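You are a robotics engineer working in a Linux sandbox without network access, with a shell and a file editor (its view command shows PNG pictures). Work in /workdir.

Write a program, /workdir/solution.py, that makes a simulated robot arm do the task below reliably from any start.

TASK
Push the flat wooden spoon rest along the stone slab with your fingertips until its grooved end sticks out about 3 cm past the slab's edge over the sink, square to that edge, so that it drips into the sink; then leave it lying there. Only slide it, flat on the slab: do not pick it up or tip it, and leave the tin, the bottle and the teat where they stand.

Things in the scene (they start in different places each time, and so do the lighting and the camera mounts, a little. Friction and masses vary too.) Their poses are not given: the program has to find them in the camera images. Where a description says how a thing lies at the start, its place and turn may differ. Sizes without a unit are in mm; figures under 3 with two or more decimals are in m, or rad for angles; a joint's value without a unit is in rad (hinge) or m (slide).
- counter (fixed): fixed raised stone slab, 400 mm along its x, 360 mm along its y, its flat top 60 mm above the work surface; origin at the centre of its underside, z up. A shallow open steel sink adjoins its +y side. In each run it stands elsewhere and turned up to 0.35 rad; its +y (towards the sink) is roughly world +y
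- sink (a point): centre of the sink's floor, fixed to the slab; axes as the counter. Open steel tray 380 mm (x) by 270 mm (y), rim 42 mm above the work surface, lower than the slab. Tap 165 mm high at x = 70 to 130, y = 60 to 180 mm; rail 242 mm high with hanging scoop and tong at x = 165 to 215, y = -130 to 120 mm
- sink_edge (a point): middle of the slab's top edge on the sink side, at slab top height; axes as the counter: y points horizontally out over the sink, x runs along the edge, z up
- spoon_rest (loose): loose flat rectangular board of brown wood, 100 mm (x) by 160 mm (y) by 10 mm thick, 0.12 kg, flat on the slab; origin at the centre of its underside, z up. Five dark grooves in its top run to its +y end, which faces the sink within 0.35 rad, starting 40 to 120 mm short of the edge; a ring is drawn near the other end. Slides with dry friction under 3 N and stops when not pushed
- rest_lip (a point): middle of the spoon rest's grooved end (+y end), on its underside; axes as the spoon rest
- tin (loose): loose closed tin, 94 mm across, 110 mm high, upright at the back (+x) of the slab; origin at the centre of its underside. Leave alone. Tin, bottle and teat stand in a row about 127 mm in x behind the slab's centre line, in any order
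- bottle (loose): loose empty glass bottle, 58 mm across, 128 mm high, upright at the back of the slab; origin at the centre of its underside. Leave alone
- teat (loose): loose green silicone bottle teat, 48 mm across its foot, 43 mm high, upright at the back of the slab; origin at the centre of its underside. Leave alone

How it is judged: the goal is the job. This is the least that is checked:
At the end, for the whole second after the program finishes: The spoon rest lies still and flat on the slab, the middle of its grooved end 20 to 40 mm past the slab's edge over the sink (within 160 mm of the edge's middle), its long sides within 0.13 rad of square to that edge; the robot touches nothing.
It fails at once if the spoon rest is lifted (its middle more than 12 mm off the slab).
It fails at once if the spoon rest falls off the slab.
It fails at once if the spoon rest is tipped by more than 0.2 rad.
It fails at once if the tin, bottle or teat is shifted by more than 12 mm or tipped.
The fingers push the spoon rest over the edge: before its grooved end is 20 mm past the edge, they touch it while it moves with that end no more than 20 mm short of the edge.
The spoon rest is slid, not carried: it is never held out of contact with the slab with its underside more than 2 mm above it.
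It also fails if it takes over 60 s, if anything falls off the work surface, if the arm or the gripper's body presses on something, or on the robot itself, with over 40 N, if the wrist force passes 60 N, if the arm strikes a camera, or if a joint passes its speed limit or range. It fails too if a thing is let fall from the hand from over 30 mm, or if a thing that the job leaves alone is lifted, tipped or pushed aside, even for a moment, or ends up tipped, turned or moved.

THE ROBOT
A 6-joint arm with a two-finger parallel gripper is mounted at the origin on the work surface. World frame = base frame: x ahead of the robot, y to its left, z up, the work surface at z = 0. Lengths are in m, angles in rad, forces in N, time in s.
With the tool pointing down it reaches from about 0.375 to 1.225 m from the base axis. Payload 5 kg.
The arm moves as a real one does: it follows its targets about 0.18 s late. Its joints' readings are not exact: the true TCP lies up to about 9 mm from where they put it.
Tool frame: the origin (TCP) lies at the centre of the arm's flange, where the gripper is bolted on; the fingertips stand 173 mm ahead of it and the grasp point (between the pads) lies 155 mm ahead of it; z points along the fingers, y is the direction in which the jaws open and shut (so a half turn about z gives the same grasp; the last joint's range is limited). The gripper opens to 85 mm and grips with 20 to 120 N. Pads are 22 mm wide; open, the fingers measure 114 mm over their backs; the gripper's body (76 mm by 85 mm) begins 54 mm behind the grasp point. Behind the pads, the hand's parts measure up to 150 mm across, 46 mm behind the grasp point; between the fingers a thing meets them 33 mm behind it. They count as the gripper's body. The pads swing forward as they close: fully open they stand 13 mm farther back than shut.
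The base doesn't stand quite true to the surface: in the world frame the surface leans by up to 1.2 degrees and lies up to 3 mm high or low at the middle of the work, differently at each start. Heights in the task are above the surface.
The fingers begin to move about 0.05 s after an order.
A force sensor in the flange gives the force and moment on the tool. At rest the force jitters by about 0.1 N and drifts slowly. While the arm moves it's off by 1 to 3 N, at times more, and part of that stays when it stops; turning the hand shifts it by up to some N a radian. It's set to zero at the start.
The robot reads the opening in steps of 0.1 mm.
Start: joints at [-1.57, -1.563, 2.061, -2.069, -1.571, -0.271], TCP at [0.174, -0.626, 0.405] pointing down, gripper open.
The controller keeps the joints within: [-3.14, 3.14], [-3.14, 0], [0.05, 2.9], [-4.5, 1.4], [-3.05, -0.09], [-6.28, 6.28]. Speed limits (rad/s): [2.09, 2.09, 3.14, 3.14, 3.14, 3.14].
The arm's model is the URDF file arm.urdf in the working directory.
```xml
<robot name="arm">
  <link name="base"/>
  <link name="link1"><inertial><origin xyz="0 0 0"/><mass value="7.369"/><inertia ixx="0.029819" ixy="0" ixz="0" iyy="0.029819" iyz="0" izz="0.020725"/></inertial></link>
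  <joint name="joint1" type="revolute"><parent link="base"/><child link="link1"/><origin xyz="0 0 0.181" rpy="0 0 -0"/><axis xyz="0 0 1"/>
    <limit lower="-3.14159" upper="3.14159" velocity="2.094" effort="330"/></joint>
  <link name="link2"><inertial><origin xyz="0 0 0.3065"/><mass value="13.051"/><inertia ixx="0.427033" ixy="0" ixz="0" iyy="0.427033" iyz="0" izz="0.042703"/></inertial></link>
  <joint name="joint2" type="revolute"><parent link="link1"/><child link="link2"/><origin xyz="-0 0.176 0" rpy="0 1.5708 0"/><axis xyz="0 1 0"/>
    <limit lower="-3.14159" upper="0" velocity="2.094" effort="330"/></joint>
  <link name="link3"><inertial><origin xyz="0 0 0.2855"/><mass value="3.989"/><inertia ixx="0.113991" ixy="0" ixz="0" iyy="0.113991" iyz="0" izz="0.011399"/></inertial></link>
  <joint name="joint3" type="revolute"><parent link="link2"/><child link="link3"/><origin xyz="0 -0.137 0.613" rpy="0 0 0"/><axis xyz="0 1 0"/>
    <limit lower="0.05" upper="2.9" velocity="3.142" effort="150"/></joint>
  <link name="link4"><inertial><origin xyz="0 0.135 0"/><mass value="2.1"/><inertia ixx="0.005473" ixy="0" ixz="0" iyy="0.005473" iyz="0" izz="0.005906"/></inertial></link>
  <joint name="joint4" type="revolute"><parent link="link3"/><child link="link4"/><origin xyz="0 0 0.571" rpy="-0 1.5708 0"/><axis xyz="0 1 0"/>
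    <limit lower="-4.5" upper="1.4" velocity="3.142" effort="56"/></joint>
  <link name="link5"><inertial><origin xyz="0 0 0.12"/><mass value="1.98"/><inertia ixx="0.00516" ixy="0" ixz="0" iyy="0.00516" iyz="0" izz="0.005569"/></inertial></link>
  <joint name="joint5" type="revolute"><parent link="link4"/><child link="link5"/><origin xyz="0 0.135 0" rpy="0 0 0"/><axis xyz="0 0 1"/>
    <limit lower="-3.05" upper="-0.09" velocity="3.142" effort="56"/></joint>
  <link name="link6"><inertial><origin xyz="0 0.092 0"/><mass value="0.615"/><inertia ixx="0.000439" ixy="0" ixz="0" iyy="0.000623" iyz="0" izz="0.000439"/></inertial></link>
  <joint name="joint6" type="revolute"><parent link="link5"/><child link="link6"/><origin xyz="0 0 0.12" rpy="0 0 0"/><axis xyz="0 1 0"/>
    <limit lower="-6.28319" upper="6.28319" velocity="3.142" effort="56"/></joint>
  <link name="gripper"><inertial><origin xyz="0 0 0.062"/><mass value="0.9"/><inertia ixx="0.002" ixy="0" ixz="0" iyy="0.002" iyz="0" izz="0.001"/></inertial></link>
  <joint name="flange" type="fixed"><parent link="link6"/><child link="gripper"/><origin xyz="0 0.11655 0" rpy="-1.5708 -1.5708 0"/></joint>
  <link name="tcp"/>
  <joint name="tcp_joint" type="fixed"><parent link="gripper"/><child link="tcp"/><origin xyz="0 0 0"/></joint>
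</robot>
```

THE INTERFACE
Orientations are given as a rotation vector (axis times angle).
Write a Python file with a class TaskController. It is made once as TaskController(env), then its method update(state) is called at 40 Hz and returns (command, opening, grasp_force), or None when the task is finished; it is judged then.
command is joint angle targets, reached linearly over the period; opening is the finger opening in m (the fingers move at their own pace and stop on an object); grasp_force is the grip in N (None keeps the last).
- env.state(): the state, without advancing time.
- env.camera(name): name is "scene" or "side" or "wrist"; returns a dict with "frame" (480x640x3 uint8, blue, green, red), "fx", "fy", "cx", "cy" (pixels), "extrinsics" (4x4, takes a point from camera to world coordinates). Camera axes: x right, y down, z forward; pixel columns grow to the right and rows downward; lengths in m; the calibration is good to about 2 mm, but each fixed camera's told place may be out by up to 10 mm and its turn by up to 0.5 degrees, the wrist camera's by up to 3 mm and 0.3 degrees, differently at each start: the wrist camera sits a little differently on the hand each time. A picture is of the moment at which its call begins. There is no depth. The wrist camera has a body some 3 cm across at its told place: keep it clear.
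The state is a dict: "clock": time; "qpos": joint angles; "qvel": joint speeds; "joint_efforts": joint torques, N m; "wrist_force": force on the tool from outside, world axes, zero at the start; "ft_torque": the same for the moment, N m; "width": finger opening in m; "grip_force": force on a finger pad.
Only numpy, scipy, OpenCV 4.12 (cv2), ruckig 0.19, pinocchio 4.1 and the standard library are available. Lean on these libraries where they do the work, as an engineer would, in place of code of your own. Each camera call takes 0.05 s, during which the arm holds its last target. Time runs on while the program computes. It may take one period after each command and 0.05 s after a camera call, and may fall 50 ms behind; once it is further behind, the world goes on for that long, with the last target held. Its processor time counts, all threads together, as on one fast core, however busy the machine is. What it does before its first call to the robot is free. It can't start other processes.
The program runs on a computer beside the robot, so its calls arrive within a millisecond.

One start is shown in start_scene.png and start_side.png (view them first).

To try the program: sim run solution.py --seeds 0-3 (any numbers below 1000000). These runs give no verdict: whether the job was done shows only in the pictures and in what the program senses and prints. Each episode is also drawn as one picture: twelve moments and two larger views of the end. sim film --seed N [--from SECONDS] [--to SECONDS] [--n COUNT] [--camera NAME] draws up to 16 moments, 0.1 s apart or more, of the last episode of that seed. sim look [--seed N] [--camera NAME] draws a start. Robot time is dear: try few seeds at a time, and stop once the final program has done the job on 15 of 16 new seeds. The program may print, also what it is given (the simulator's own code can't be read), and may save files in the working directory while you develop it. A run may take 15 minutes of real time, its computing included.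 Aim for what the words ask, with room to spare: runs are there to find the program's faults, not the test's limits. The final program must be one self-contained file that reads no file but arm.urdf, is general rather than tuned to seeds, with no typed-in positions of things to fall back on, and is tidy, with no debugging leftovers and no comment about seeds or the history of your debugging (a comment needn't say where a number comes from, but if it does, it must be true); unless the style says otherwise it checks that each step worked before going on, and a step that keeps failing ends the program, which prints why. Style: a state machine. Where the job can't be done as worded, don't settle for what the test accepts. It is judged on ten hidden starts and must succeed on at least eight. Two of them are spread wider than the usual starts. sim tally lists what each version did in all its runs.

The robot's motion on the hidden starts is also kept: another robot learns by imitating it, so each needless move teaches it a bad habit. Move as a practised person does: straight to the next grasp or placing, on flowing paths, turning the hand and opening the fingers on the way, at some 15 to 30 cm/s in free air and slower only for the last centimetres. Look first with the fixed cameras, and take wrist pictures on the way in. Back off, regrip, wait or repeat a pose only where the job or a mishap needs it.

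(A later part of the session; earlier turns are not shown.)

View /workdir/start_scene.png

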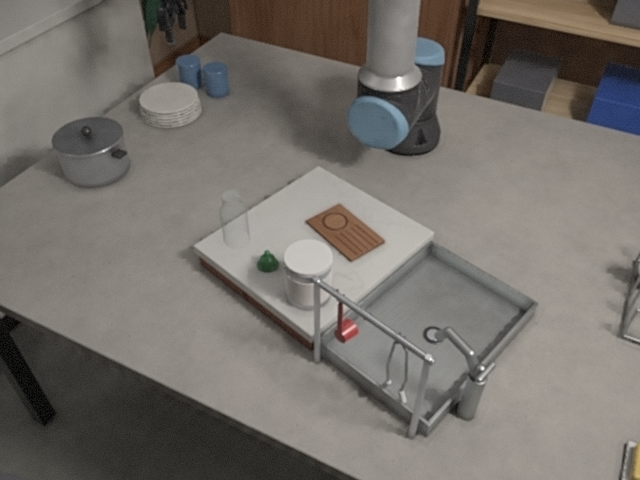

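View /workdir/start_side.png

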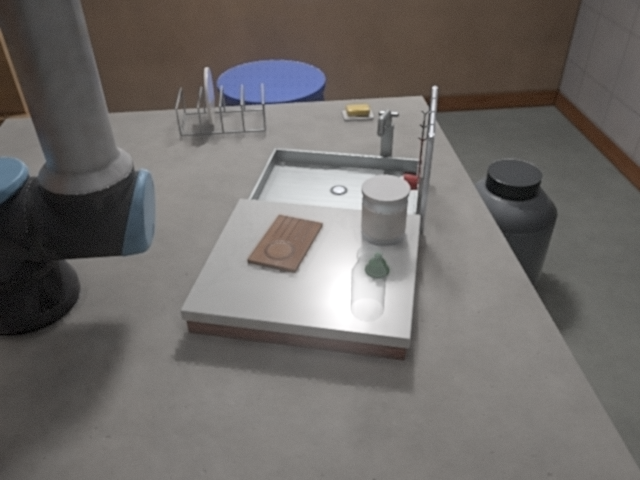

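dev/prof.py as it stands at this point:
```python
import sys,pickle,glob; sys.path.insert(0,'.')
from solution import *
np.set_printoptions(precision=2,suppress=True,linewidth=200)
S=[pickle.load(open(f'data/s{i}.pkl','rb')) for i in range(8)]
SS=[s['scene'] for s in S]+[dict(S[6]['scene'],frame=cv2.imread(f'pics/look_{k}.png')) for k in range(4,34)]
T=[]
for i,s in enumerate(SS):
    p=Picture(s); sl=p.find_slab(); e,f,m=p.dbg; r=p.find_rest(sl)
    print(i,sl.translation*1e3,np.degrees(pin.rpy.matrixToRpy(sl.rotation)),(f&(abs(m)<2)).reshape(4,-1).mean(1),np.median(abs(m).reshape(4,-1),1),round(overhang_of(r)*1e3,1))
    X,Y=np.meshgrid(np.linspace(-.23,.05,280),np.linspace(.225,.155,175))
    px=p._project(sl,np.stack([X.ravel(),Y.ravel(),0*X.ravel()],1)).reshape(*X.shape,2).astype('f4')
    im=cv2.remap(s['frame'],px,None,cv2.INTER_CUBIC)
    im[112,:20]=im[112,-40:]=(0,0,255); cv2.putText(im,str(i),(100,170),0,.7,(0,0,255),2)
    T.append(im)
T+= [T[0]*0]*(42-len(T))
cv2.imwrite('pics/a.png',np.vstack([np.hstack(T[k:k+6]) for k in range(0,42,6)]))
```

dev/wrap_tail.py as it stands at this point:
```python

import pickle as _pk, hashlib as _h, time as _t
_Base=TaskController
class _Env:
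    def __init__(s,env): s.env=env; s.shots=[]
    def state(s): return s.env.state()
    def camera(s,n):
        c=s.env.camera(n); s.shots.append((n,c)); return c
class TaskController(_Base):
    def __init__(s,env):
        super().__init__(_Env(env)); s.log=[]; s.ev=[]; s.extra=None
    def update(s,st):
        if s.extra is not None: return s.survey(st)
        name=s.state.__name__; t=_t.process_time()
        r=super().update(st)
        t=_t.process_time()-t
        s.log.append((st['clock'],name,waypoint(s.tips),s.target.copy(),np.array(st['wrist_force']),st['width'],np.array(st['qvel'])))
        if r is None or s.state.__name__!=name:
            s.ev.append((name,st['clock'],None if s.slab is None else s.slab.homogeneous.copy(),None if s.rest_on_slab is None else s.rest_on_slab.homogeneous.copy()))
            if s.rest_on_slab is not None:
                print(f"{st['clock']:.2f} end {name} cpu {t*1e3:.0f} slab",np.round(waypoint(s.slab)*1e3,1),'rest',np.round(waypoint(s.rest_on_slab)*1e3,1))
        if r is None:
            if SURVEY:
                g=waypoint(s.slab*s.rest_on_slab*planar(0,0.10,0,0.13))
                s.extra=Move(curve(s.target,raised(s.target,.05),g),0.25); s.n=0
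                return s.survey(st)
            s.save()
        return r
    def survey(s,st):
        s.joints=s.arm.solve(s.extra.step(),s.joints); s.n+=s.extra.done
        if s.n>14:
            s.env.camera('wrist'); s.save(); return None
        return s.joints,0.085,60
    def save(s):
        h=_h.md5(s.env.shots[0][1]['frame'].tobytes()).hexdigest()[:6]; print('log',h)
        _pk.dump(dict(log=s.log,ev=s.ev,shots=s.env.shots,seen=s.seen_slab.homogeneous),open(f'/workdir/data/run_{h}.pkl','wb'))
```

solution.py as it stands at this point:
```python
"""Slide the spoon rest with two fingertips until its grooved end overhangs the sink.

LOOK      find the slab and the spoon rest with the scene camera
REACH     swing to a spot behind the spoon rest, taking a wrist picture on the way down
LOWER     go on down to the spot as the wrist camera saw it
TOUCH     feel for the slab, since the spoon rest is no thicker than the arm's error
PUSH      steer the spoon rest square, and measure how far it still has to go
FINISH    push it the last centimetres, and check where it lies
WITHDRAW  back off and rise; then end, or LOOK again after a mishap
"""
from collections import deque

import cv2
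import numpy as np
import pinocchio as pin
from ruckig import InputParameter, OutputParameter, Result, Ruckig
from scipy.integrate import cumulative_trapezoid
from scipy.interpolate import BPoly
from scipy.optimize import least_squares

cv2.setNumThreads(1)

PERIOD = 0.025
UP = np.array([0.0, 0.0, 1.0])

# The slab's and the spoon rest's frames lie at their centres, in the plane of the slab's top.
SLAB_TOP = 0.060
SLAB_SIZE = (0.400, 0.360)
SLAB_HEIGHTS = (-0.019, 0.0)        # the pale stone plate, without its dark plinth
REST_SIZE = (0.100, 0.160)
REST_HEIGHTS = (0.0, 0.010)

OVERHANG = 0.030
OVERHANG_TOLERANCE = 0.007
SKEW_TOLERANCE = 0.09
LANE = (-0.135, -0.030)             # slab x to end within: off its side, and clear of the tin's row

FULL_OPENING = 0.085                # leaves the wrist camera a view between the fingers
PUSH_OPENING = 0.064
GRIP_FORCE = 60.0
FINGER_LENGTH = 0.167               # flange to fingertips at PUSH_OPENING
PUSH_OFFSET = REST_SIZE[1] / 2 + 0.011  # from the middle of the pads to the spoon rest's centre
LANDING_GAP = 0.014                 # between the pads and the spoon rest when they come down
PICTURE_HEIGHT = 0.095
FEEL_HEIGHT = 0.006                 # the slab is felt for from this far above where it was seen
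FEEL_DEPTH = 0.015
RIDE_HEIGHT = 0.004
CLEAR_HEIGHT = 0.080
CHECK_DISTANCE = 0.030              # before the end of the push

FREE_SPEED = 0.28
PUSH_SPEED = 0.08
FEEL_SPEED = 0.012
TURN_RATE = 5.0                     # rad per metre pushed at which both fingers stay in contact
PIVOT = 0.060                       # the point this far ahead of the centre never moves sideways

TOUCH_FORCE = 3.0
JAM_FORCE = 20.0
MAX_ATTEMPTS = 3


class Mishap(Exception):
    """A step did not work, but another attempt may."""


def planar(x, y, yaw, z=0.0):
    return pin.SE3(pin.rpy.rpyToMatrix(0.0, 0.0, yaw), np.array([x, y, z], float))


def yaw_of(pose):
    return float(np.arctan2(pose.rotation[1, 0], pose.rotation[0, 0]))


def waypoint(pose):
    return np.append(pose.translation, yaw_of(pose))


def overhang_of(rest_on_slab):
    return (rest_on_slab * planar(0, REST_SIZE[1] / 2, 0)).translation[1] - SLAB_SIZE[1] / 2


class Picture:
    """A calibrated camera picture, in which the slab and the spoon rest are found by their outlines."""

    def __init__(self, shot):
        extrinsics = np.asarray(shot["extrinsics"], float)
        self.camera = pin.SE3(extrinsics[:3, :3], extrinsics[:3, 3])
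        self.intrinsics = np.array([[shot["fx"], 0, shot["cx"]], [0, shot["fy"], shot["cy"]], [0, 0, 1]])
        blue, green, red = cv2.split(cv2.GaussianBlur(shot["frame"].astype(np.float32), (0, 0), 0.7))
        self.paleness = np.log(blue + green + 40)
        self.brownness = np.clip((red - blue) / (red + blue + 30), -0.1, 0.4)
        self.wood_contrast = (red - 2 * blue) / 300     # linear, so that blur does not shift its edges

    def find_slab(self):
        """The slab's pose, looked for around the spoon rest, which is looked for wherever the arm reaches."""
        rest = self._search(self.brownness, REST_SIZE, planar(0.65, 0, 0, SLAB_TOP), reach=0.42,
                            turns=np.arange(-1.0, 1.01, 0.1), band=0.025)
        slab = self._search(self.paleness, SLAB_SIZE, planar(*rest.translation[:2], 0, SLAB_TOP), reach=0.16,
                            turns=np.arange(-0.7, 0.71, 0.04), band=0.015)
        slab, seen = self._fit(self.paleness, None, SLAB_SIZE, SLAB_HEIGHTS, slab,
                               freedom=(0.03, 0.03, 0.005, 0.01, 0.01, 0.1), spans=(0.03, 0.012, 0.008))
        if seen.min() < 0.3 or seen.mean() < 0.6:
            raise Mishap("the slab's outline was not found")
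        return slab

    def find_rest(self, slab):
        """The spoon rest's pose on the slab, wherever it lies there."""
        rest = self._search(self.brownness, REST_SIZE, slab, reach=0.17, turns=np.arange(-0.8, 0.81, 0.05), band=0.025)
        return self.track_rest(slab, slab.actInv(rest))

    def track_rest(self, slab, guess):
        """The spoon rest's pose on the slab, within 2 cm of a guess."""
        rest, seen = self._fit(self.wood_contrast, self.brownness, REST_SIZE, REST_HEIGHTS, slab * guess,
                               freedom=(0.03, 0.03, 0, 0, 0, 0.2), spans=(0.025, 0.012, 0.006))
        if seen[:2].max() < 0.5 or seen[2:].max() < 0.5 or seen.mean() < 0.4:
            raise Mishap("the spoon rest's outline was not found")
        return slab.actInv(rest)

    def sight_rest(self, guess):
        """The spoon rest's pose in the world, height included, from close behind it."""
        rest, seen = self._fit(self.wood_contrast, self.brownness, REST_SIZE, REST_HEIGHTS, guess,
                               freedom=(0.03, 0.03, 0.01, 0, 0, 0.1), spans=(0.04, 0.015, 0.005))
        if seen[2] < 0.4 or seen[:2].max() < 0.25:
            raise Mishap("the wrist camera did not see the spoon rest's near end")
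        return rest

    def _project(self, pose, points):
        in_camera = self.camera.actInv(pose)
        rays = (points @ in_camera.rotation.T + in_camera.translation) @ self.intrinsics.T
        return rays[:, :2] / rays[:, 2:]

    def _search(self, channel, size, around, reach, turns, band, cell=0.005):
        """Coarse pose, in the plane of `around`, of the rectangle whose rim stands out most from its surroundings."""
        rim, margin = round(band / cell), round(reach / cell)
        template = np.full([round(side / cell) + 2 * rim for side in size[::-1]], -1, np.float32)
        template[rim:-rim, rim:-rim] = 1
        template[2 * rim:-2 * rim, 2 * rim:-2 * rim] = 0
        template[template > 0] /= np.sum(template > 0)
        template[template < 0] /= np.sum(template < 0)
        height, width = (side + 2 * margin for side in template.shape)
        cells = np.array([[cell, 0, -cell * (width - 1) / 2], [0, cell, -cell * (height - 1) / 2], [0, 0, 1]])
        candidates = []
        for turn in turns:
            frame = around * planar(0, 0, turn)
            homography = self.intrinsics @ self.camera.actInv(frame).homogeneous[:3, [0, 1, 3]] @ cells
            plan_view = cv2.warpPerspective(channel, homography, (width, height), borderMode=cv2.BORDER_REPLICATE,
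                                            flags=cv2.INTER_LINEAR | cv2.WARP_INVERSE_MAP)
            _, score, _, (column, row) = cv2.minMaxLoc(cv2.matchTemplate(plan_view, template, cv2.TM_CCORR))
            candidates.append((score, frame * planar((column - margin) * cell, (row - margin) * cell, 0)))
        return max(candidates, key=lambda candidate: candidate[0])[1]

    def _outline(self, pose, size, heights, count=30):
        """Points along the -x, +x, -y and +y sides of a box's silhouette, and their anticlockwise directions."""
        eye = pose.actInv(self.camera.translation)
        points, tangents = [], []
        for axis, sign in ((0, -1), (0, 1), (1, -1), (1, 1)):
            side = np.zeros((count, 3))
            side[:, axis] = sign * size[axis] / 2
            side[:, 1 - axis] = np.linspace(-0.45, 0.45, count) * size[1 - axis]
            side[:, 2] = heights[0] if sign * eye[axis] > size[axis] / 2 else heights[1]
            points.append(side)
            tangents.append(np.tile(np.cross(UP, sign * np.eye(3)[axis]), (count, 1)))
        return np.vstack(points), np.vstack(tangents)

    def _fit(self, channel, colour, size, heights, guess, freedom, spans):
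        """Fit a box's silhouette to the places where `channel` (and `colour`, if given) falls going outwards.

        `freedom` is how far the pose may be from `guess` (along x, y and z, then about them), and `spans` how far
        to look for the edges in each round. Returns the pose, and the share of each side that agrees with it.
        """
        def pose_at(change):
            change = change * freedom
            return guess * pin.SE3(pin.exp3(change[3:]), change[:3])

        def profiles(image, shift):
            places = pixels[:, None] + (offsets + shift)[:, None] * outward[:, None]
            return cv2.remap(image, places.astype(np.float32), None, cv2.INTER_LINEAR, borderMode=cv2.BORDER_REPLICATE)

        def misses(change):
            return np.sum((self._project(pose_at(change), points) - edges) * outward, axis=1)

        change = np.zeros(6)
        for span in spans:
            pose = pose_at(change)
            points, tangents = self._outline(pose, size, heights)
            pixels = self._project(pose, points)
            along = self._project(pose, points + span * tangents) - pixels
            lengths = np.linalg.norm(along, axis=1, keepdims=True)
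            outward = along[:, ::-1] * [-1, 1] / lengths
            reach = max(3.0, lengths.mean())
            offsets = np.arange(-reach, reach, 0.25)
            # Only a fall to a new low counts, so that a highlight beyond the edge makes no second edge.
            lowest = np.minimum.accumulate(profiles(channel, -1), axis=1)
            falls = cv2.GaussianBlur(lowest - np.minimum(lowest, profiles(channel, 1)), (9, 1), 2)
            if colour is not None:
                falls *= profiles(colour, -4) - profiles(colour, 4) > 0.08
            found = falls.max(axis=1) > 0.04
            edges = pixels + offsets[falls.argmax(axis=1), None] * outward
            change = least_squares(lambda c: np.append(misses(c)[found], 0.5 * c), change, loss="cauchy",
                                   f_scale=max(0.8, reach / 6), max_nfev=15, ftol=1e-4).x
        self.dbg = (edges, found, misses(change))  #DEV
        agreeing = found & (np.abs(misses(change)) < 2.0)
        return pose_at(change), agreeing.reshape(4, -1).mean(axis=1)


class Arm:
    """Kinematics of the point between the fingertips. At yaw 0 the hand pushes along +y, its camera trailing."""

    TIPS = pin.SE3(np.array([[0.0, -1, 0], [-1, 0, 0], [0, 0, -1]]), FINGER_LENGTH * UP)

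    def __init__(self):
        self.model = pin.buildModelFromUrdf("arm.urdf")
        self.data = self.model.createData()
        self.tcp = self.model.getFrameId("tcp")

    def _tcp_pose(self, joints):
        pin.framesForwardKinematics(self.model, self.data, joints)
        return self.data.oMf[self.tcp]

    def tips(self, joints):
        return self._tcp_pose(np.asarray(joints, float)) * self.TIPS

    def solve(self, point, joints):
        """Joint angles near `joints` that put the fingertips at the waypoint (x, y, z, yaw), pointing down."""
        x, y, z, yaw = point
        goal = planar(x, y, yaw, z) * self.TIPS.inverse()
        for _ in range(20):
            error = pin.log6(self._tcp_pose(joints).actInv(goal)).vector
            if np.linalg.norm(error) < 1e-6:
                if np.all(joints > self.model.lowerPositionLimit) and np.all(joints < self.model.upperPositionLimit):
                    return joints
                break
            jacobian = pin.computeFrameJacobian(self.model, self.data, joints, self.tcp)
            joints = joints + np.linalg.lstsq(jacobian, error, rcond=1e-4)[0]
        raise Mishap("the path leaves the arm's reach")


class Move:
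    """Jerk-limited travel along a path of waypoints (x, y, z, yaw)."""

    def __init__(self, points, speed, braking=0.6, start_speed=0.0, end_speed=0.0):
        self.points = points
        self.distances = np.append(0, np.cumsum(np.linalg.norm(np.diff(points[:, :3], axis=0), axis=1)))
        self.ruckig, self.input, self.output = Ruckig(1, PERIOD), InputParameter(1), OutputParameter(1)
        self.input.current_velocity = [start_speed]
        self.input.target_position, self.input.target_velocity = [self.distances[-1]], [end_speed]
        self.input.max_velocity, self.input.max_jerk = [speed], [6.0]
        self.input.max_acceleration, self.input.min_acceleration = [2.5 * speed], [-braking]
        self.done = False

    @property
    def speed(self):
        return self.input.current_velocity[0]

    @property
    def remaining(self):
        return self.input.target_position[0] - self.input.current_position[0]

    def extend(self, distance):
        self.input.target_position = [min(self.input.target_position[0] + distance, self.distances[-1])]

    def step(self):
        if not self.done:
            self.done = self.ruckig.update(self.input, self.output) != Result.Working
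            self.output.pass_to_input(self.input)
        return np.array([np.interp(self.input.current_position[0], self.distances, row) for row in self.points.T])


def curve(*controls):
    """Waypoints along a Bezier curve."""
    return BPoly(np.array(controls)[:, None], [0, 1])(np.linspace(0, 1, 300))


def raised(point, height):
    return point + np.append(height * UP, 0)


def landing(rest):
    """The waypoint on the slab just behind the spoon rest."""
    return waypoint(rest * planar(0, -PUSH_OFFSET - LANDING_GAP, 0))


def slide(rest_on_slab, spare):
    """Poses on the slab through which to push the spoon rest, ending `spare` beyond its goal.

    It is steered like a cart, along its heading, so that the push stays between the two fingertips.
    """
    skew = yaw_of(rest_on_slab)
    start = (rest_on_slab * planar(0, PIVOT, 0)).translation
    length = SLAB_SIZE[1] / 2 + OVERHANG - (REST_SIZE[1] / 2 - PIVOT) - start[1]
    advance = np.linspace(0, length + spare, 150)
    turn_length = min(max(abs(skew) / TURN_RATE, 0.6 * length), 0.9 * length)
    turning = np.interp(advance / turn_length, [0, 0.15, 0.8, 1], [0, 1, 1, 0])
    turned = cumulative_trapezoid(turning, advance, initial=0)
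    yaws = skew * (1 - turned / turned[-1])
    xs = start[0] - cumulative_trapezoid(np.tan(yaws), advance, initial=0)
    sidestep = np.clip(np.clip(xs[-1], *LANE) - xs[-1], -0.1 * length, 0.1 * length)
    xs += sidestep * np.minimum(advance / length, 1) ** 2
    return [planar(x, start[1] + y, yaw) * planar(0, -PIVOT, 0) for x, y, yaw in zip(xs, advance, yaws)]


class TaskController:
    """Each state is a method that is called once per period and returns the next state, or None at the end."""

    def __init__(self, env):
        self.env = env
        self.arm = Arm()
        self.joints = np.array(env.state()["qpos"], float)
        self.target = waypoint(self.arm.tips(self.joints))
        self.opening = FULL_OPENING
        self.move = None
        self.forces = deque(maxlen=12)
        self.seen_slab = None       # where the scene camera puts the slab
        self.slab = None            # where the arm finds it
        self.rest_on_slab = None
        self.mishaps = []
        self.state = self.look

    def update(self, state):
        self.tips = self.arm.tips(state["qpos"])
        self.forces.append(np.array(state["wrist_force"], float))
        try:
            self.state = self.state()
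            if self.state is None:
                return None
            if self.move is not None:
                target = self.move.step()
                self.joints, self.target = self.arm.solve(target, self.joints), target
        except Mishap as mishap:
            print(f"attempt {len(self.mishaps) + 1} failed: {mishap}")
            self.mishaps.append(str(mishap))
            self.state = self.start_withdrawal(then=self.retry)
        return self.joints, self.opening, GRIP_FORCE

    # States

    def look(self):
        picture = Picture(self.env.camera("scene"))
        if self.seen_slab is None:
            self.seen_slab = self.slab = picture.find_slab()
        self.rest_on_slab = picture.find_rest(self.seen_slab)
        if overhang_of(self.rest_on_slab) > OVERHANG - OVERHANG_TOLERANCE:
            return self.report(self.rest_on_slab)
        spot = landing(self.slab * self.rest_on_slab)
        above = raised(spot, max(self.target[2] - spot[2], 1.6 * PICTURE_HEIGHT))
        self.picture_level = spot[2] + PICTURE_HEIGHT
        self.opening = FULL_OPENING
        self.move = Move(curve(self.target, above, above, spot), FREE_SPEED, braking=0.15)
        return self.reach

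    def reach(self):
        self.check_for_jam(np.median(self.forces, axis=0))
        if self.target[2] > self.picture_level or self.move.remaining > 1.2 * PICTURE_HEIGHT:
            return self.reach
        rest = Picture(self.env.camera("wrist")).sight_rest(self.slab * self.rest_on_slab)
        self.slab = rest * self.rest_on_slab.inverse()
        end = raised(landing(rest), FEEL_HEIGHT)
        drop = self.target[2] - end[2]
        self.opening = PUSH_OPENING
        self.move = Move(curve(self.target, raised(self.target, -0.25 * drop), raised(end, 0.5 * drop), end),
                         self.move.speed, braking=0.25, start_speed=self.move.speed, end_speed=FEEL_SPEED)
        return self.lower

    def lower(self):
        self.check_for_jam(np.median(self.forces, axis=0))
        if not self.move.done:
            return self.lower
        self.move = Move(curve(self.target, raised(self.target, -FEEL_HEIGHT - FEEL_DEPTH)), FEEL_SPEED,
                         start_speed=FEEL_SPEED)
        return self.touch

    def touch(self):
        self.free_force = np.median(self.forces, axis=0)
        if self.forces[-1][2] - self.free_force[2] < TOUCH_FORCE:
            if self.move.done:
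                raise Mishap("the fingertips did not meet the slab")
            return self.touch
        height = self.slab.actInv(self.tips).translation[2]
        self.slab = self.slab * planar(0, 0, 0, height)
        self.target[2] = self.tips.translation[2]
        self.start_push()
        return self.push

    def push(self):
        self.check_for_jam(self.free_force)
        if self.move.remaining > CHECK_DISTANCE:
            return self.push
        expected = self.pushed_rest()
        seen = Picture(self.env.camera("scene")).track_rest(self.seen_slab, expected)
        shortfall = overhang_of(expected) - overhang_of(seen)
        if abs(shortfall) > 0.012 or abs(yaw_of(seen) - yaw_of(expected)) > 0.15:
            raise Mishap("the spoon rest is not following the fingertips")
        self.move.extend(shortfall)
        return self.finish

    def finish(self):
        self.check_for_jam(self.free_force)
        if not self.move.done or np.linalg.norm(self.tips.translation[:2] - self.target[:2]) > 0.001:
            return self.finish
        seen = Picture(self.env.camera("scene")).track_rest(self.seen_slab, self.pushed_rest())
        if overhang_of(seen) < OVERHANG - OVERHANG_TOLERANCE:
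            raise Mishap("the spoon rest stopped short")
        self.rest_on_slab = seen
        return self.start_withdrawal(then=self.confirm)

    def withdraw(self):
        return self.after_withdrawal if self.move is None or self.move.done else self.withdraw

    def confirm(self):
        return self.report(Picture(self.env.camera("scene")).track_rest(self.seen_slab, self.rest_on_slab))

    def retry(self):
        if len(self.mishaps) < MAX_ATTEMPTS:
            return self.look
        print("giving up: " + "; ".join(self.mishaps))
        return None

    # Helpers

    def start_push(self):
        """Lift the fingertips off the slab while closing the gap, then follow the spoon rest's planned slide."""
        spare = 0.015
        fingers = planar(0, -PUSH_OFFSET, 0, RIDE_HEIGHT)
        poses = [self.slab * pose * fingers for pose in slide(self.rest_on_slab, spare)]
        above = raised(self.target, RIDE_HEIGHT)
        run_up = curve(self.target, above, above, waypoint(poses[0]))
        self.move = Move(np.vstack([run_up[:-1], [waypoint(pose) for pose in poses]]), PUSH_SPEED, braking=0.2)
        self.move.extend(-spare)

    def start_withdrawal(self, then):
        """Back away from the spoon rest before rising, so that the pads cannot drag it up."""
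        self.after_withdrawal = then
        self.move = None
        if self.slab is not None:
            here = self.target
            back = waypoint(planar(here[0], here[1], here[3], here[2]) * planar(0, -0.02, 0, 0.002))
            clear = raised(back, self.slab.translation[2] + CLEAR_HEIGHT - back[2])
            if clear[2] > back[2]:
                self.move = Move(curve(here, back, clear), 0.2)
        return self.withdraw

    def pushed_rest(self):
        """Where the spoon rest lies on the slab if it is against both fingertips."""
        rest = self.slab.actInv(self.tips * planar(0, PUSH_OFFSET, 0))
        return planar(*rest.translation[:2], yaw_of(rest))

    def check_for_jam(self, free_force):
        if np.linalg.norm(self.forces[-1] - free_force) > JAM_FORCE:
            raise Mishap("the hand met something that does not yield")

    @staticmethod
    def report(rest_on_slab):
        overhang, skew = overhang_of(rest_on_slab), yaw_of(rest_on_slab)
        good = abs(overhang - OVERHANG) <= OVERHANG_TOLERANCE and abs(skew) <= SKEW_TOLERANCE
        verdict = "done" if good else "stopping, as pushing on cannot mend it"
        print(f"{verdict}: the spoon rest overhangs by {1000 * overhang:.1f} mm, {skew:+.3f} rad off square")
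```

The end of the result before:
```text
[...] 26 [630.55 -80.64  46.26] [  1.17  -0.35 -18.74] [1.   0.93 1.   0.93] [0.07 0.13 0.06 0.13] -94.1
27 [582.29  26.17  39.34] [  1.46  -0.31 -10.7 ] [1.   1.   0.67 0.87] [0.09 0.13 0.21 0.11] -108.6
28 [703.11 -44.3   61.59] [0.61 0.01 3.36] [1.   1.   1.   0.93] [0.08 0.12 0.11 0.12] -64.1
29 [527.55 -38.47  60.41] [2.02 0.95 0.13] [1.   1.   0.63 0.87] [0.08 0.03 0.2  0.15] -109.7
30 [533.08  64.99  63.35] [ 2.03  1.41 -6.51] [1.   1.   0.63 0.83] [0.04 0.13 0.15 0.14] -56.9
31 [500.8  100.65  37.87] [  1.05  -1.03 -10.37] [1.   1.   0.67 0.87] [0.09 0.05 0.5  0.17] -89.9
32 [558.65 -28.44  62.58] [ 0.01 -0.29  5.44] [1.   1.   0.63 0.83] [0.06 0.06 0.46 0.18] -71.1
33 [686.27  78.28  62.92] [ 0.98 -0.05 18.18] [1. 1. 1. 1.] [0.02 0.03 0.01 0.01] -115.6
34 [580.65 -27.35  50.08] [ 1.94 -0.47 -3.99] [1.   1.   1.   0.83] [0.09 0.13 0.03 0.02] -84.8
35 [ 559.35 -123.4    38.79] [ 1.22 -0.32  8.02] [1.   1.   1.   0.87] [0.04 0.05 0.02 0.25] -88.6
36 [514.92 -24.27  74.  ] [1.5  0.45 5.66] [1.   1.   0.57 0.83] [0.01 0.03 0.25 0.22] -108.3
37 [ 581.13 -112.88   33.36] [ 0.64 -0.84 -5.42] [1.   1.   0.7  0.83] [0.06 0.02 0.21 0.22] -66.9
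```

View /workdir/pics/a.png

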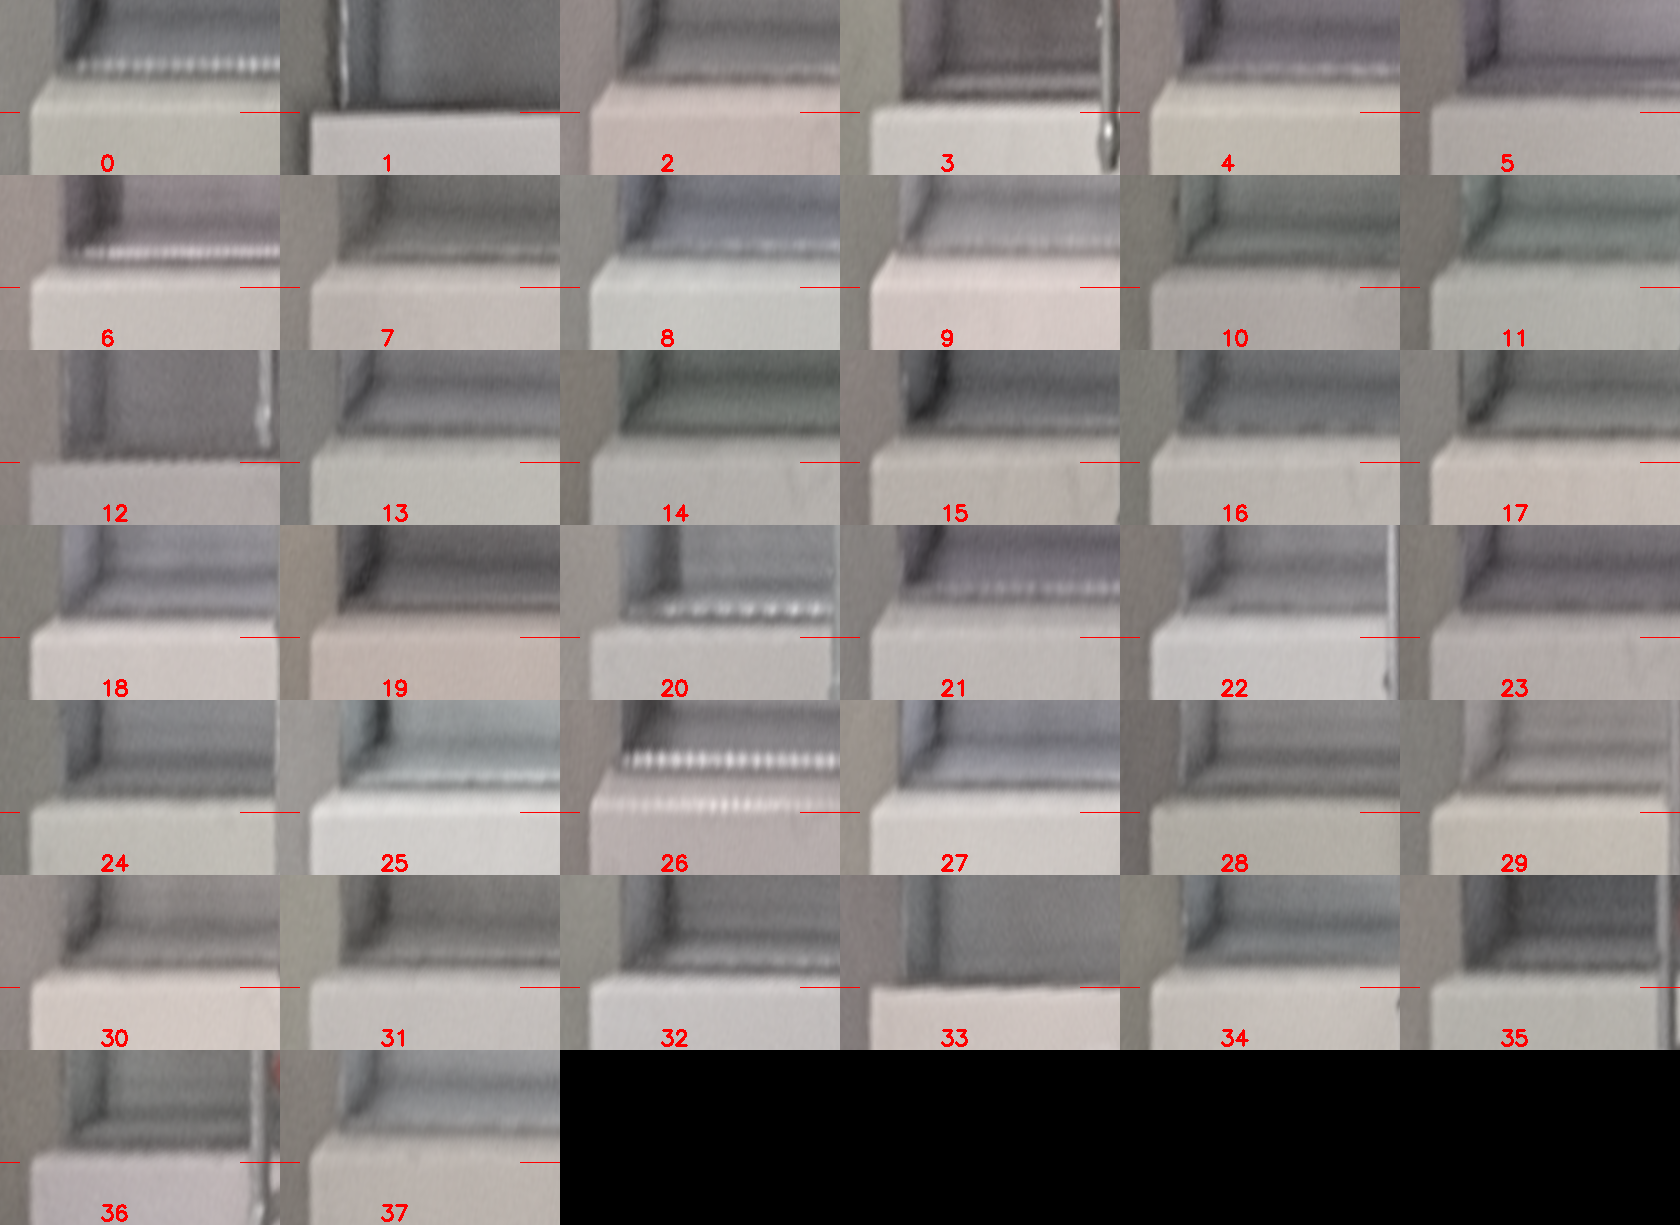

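```bash
cd /workdir; cat > dev/ov.py <<'E'
import sys,pickle,glob; sys.path.insert(0,'.')
from solution import *
S=[pickle.load(open(f'data/s{i}.pkl','rb')) for i in range(8)]
SS=[s['scene'] for s in S]+[dict(S[6]['scene'],frame=cv2.imread(f'pics/look_{k}.png')) for k in range(4,34)]
T=[]
for i in map(int,sys.argv[1:]):
    s=SS[i];p=Picture(s); sl=p.find_slab(); e,f,m=p.dbg
    im=cv2.resize(s['frame'],None,fx=3,fy=3,interpolation=cv2.INTER_CUBIC)
    for q,a,b in zip(e,f,m):
        if a: cv2.circle(im,tuple(np.round(q*3+1).astype(int)),2,(0,255,0) if abs(b)<1 else (0,0,255),-1)
    c=(e.mean(0)*3).astype(int)
    T.append(im[c[1]-320:c[1]+320,c[0]-420:c[0]+420])
cv2.imwrite('pics/a.png',np.vstack([np.hstack(T[:2]),np.hstack(T[2:])]))
E
python3 dev/ov.py 0 26 29 4
```

View /workdir/pics/a.png

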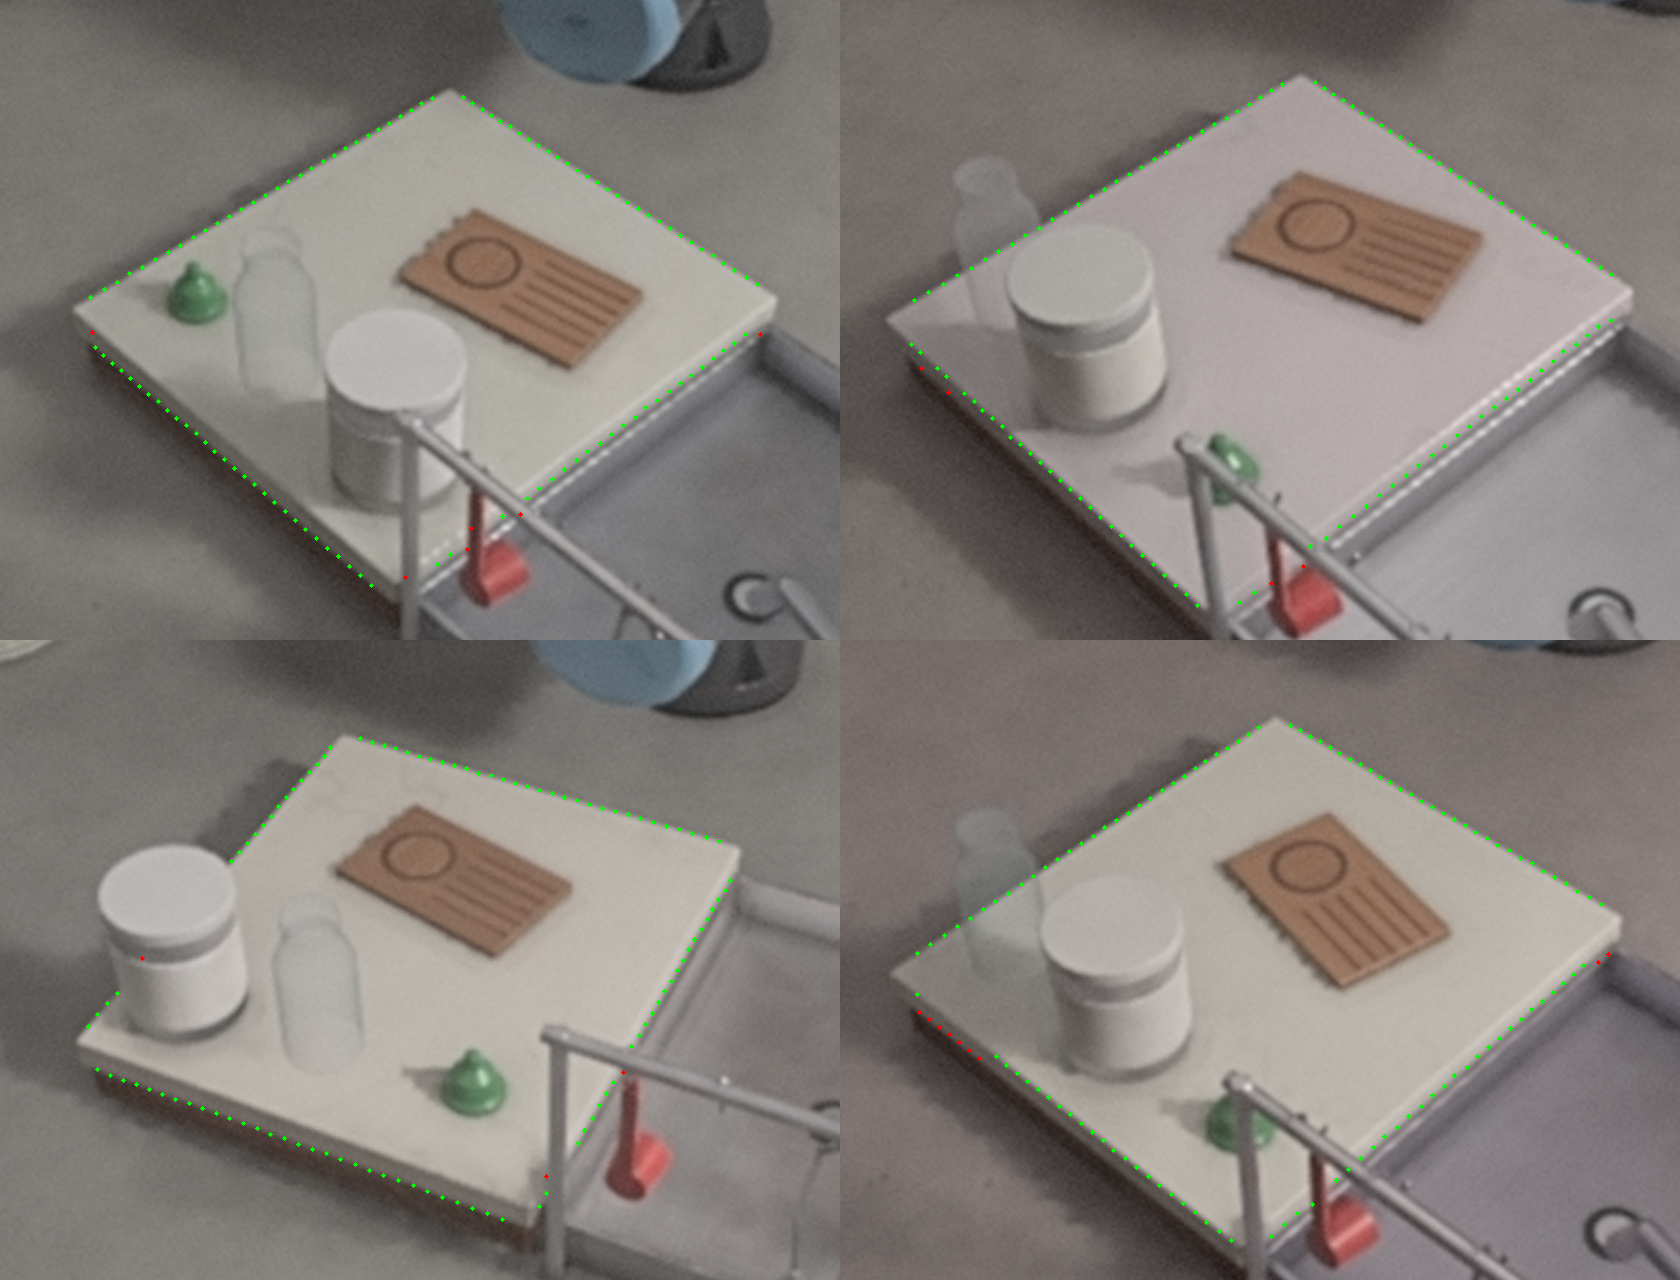

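```bash
cd /workdir; python3 - <<'E'
s=open('solution.py').read()
def rep(a,b):
    global s
    assert s.count(a)==1,a
    s=s.replace(a,b)
rep('''        self.paleness = np.log(blue + green + 40)
''','''        self.brightness = (blue + green) / 300
        self.paleness = np.log(np.maximum(blue - 0.5 * red, 0) + 10)    # tells shaded stone from the brown plinth
''')
rep('''        slab, seen = self._fit(self.paleness, None, SLAB_SIZE, SLAB_HEIGHTS, slab,
                               freedom=(0.03, 0.03, 0.005, 0.01, 0.01, 0.1), spans=(0.03, 0.012, 0.008))
''','''        for channel, spans in ((self.paleness, (0.035, 0.02)), (self.brightness, (0.004,))):
            slab, seen = self._fit(channel, None, SLAB_SIZE, SLAB_HEIGHTS, slab,
                                   freedom=(0.03, 0.03, 0.005, 0.01, 0.01, 0.1), spans=spans)
''')
rep("reach = max(3.0, lengths.mean())","reach = max(2.5, lengths.mean())")
rep("FEEL_HEIGHT = 0.006 ","FEEL_HEIGHT = 0.005 ")
rep("FEEL_SPEED = 0.012","FEEL_SPEED = 0.007")
rep("FEEL_DEPTH = 0.015","FEEL_DEPTH = 0.012")
a=s.index("    def lower(self)"); b=s.index("    def push(self)")
s=s[:a]+'''    def lower(self):
        if self.touched_down():
            return self.start_push()
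        if not self.move.done:
            return self.lower
        self.move = Move(curve(self.target, raised(self.target, -FEEL_HEIGHT - FEEL_DEPTH)), FEEL_SPEED,
                         start_speed=FEEL_SPEED)
        return self.touch

    def touch(self):
        if self.touched_down():
            return self.start_push()
        if self.move.done:
            raise Mishap("the fingertips did not meet the slab")
        return self.touch

'''+s[b:]
a=s.index("    def start_push(self)"); b=s.index("    def start_withdrawal")
s=s[:a]+'''    def touched_down(self):
        """Whether the fingertips have just met the slab; if so, its height is corrected."""
        self.free_force = np.median(self.forces, axis=0)
        height = self.slab.actInv(self.tips).translation[2]
        if height > REST_HEIGHTS[1]:
            self.check_for_jam(self.free_force)
            return False
        if self.forces[-1][2] - self.free_force[2] < TOUCH_FORCE:
            return False
        if height > MAX_HEIGHT_ERROR:
            raise Mishap("the fingertips came down on something other than the slab")
        self.slab = self.slab * planar(0, 0, 0, height)
        return True

    def start_push(self):
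        """Ease off the stiff slab at once, close the gap, then follow the spoon rest's planned slide."""
        spare = 0.015
        fingers = planar(0, -PUSH_OFFSET, 0, RIDE_HEIGHT)
        points = [waypoint(self.slab * pose * fingers) for pose in slide(self.rest_on_slab, spare)]
        self.move = Move(np.array([raised(waypoint(self.tips), RIDE_HEIGHT), *points]), PUSH_SPEED, braking=0.2)
        self.move.extend(-spare)
        return self.push

'''+s[b:]
rep("RIDE_HEIGHT = 0.004","MAX_HEIGHT_ERROR = 0.007\nRIDE_HEIGHT = 0.004")
rep('''        if np.linalg.norm(self.forces[-1] - free_force) > JAM_FORCE:
''','''        if np.linalg.norm(self.forces[-1] - free_force) > JAM_FORCE:
''')
rep('''        self.check_for_jam(self.free_force)
        if self.move.remaining > CHECK_DISTANCE:''','''        if self.slab.actInv(self.tips).translation[2] > RIDE_HEIGHT / 4:
            self.check_for_jam(self.free_force)
        if self.move.remaining > CHECK_DISTANCE:''')
open('solution.py','w').write(s)

s=open('dev/wrap_tail.py').read()
a=s.index("            if SURVEY:"); b=s.index("    def save")
s=s[:a]+'''            if SURVEY:
                s.extra=s.tour(); return s.survey(st)
            s.save()
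        return r
    def survey(s,st):
        s.st=st
        try: p=next(s.extra)
        except StopIteration:
            s.save(); return None
        s.joints=s.arm.solve(p,s.joints)
        return s.joints,s.opening,60
    def tour(s):
        def go(m):
            while not m.done: s.target=m.step(); yield s.target
        spot=landing(s.slab*s.rest_on_slab)
        yield from go(Move(curve(s.target,raised(spot,.05),raised(spot,.005)),.2))
        for k in range(16): yield s.target
        f0=s.st['wrist_force'][2]
        for k in range(100):
            if s.st['wrist_force'][2]-f0>3: break
            s.target=raised(s.target,-.007*PERIOD); yield s.target
        print('SURVEY slab height at end vs plane: %.1f mm'%(1e3*s.slab.actInv(s.arm.tips(s.st['qpos'])).translation[2]),'tilt',np.degrees(pin.rpy.matrixToRpy(s.slab.rotation))[:2].round(2))
        s.target=raised(s.target,.005); s.opening=.085
        g=waypoint(s.slab*s.rest_on_slab*planar(0,0.10,0,0.13))
        yield from go(Move(curve(s.target,raised(s.target,.12),g),.25))
        for k in range(14): yield s.target
        s.env.camera('wrist')
'''+s[b:]
open('dev/wrap_tail.py','w').write(s)
E
python3 dev/prof.py; python3 dev/ov.py 0 26 29 4
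```

View /workdir/pics/a.png

```text
0 [485.86  -9.45  69.46] [  1.37   1.15 -20.04] [1.   1.   1.   0.83] [0.04 0.13 0.04 0.13] -59.1
1 [692.85  88.75  50.2 ] [ 0.58  1.22 18.02] [1.   1.   0.63 1.  ] [0.04 0.11 0.17 0.03] -86.7
2 [554.35  -4.07  50.38] [  1.74   0.46 -16.71] [1.  1.  1.  0.9] [0.11 0.04 0.08 0.06] -72.9
3 [513.45  25.49  52.18] [ 0.55 -0.8   3.11] [1.   1.   0.57 0.73] [0.03 0.06 0.27 0.16] -89.1
4 [594.53 -31.17  70.69] [  0.04   1.15 -16.95] [1.   1.   1.   0.87] [0.08 0.1  0.08 0.11] -90.4
5 [526.99  98.4   62.84] [ 1.23  0.84 -8.68] [1.   1.   0.67 0.87] [0.12 0.1  0.08 0.13] -91.3
6 [584.87   6.29  60.22] [ 0.72  1.28 -5.11] [1.   1.   1.   0.83] [0.09 0.09 0.08 0.19] -74.1
7 [501.77  -1.01  61.69] [  1.44   0.39 -11.52] [1.   1.   0.67 0.83] [0.14 0.11 0.16 0.14] -64.7
8 [516.14 -42.25  66.92] [ -0.85   0.02 -14.7 ] [1.   1.   0.67 0.87] [0.16 0.07 0.29 0.24] -105.9
9 [531.68  -6.91  58.05] [  0.92   0.61 -20.49] [1.   1.   1.   0.87] [0.09 0.06 0.06 0.12] -59.8
10 [495.32 128.58  44.51] [  0.59   0.2  -15.84] [1.   1.   0.67 0.9 ] [0.08 0.11 0.1  0.24] -99.1
11 [507.23 -48.55  38.38] [ 2.11  0.33 -8.85] [1.  1.  1.  0.8] [0.04 0.04 0.03 0.13] -61.2
12 [563.45   3.16  68.55] [-0.04  0.53 13.41] [1.   1.   0.67 1.  ] [0.1  0.12 0.22 0.12] -82.2
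13 [563.33  42.54  74.47] [  0.03   0.31 -18.79] [1.   1.   0.7  0.87] [0.13 0.1  0.12 0.16] -101.4
14 [ 554.43 -107.88   53.87] [ 2.19  0.68 -5.94] [1.   1.   0.73 0.87] [0.12 0.11 0.09 0.09] -110.6
15 [ 539.   -114.04   57.39] [ 1.29  0.83 -4.43] [1.   1.   1.   0.77] [0.05 0.19 0.05 0.15] -88.4
16 [551.47  28.27  62.16] [  1.75   0.24 -17.45] [1.   1.   0.7  0.87] [0.13 0.04 0.05 0.12] -79.3
17 [497.81 114.2   51.42] [  1.42  -0.38 -17.88] [1.   1.   1.   0.87] [0.11 0.11 0.08 0.14] -69.7
18 [550.46 -82.95  60.15] [1.26 1.71 1.62] [1.   1.   1.   0.87] [0.12 0.05 0.03 0.12] -111.8
19 [513.74  44.55  72.05] [  0.88   2.33 -14.94] [1.  1.  1.  0.8] [0.13 0.08 0.07 0.14] -57.9
20 [561.67 -11.83  33.88] [1.64 0.4  4.42] [1.  1.  1.  0.8] [0.1  0.08 0.11 0.15] -58.3
21 [537.19 -69.5   40.69] [  1.39  -0.89 -18.  ] [1.  1.  1.  0.9] [0.1  0.16 0.1  0.17] -62.6
22 [ 539.33 -130.4    68.75] [ 0.4  -0.34 -1.49] [1.   1.   1.   0.77] [0.03 0.1  0.09 0.15] -80.9
23 [570.18 -82.51  43.55] [ 0.79 -0.34 -8.06] [1.   1.   0.73 0.73] [0.1  0.06 0.05 0.13] -100.5
24 [633.58 -97.96  53.49] [1.73 0.3  8.39] [1.   1.   1.   0.87] [0.11 0.11 0.06 0.12] -81.8
25 [553.62  25.66  35.01] [ 1.52 -0.39 -9.08] [1.   1.   1.   0.87] [0.14 0.08 0.03 0.09] -67.1
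26 [628.49 -82.05  43.74] [  1.21  -0.31 -18.69] [1.   1.   1.   0.93] [0.07 0.09 0.1  0.23] -93.6
27 [580.7   25.63  37.65] [  1.41  -0.35 -10.68] [1.   1.   0.67 0.9 ] [0.11 0.02 0.14 0.08] -108.7
28 [701.51 -45.33  59.35] [0.62 0.   3.37] [1.   1.   1.   0.93] [0.13 0.08 0.02 0.17] -64.0
29 [525.81 -39.37  58.49] [2.06 0.95 0.15] [1.   1.   0.6  0.87] [0.14 0.08 0.14 0.15] -109.7
30 [531.37  64.25  61.53] [ 2.09  1.35 -6.52] [1.   1.   0.63 0.87] [0.11 0.08 0.08 0.15] -56.7
31 [514.47 100.3   42.86] [  2.1    1.01 -11.14] [1.   1.   0.63 0.87] [0.09 0.12 0.19 0.11] -89.2
32 [557.25 -29.16  61.08] [ 0.06 -0.35  5.42] [1.   1.   0.63 0.87] [0.06 0.07 0.52 0.15] -71.0
33 [684.64  77.55  60.91] [ 1.03 -0.04 18.17] [1. 1. 1. 1.] [0.12 0.08 0.01 0.07] -115.6
34 [578.9  -28.14  48.26] [ 1.96 -0.53 -3.95] [1.   1.   1.   0.83] [0.07 0.04 0.01 0.08] -84.7
35 [ 557.56 -124.68   36.65] [ 1.29 -0.36  7.99] [1.   1.   1.   0.87] [0.03 0.02 0.01 0.15] -88.5
36 [512.8  -25.37  71.84] [1.58 0.45 5.61] [1.   1.   0.57 0.8 ] [0.05 0.07 0.2  0.15] -108.3
37 [ 580.09 -113.53   32.22] [ 0.72 -0.89 -5.47] [1.   1.   0.67 0.83] [0.08 0.08 0.23 0.2 ] -66.9
```

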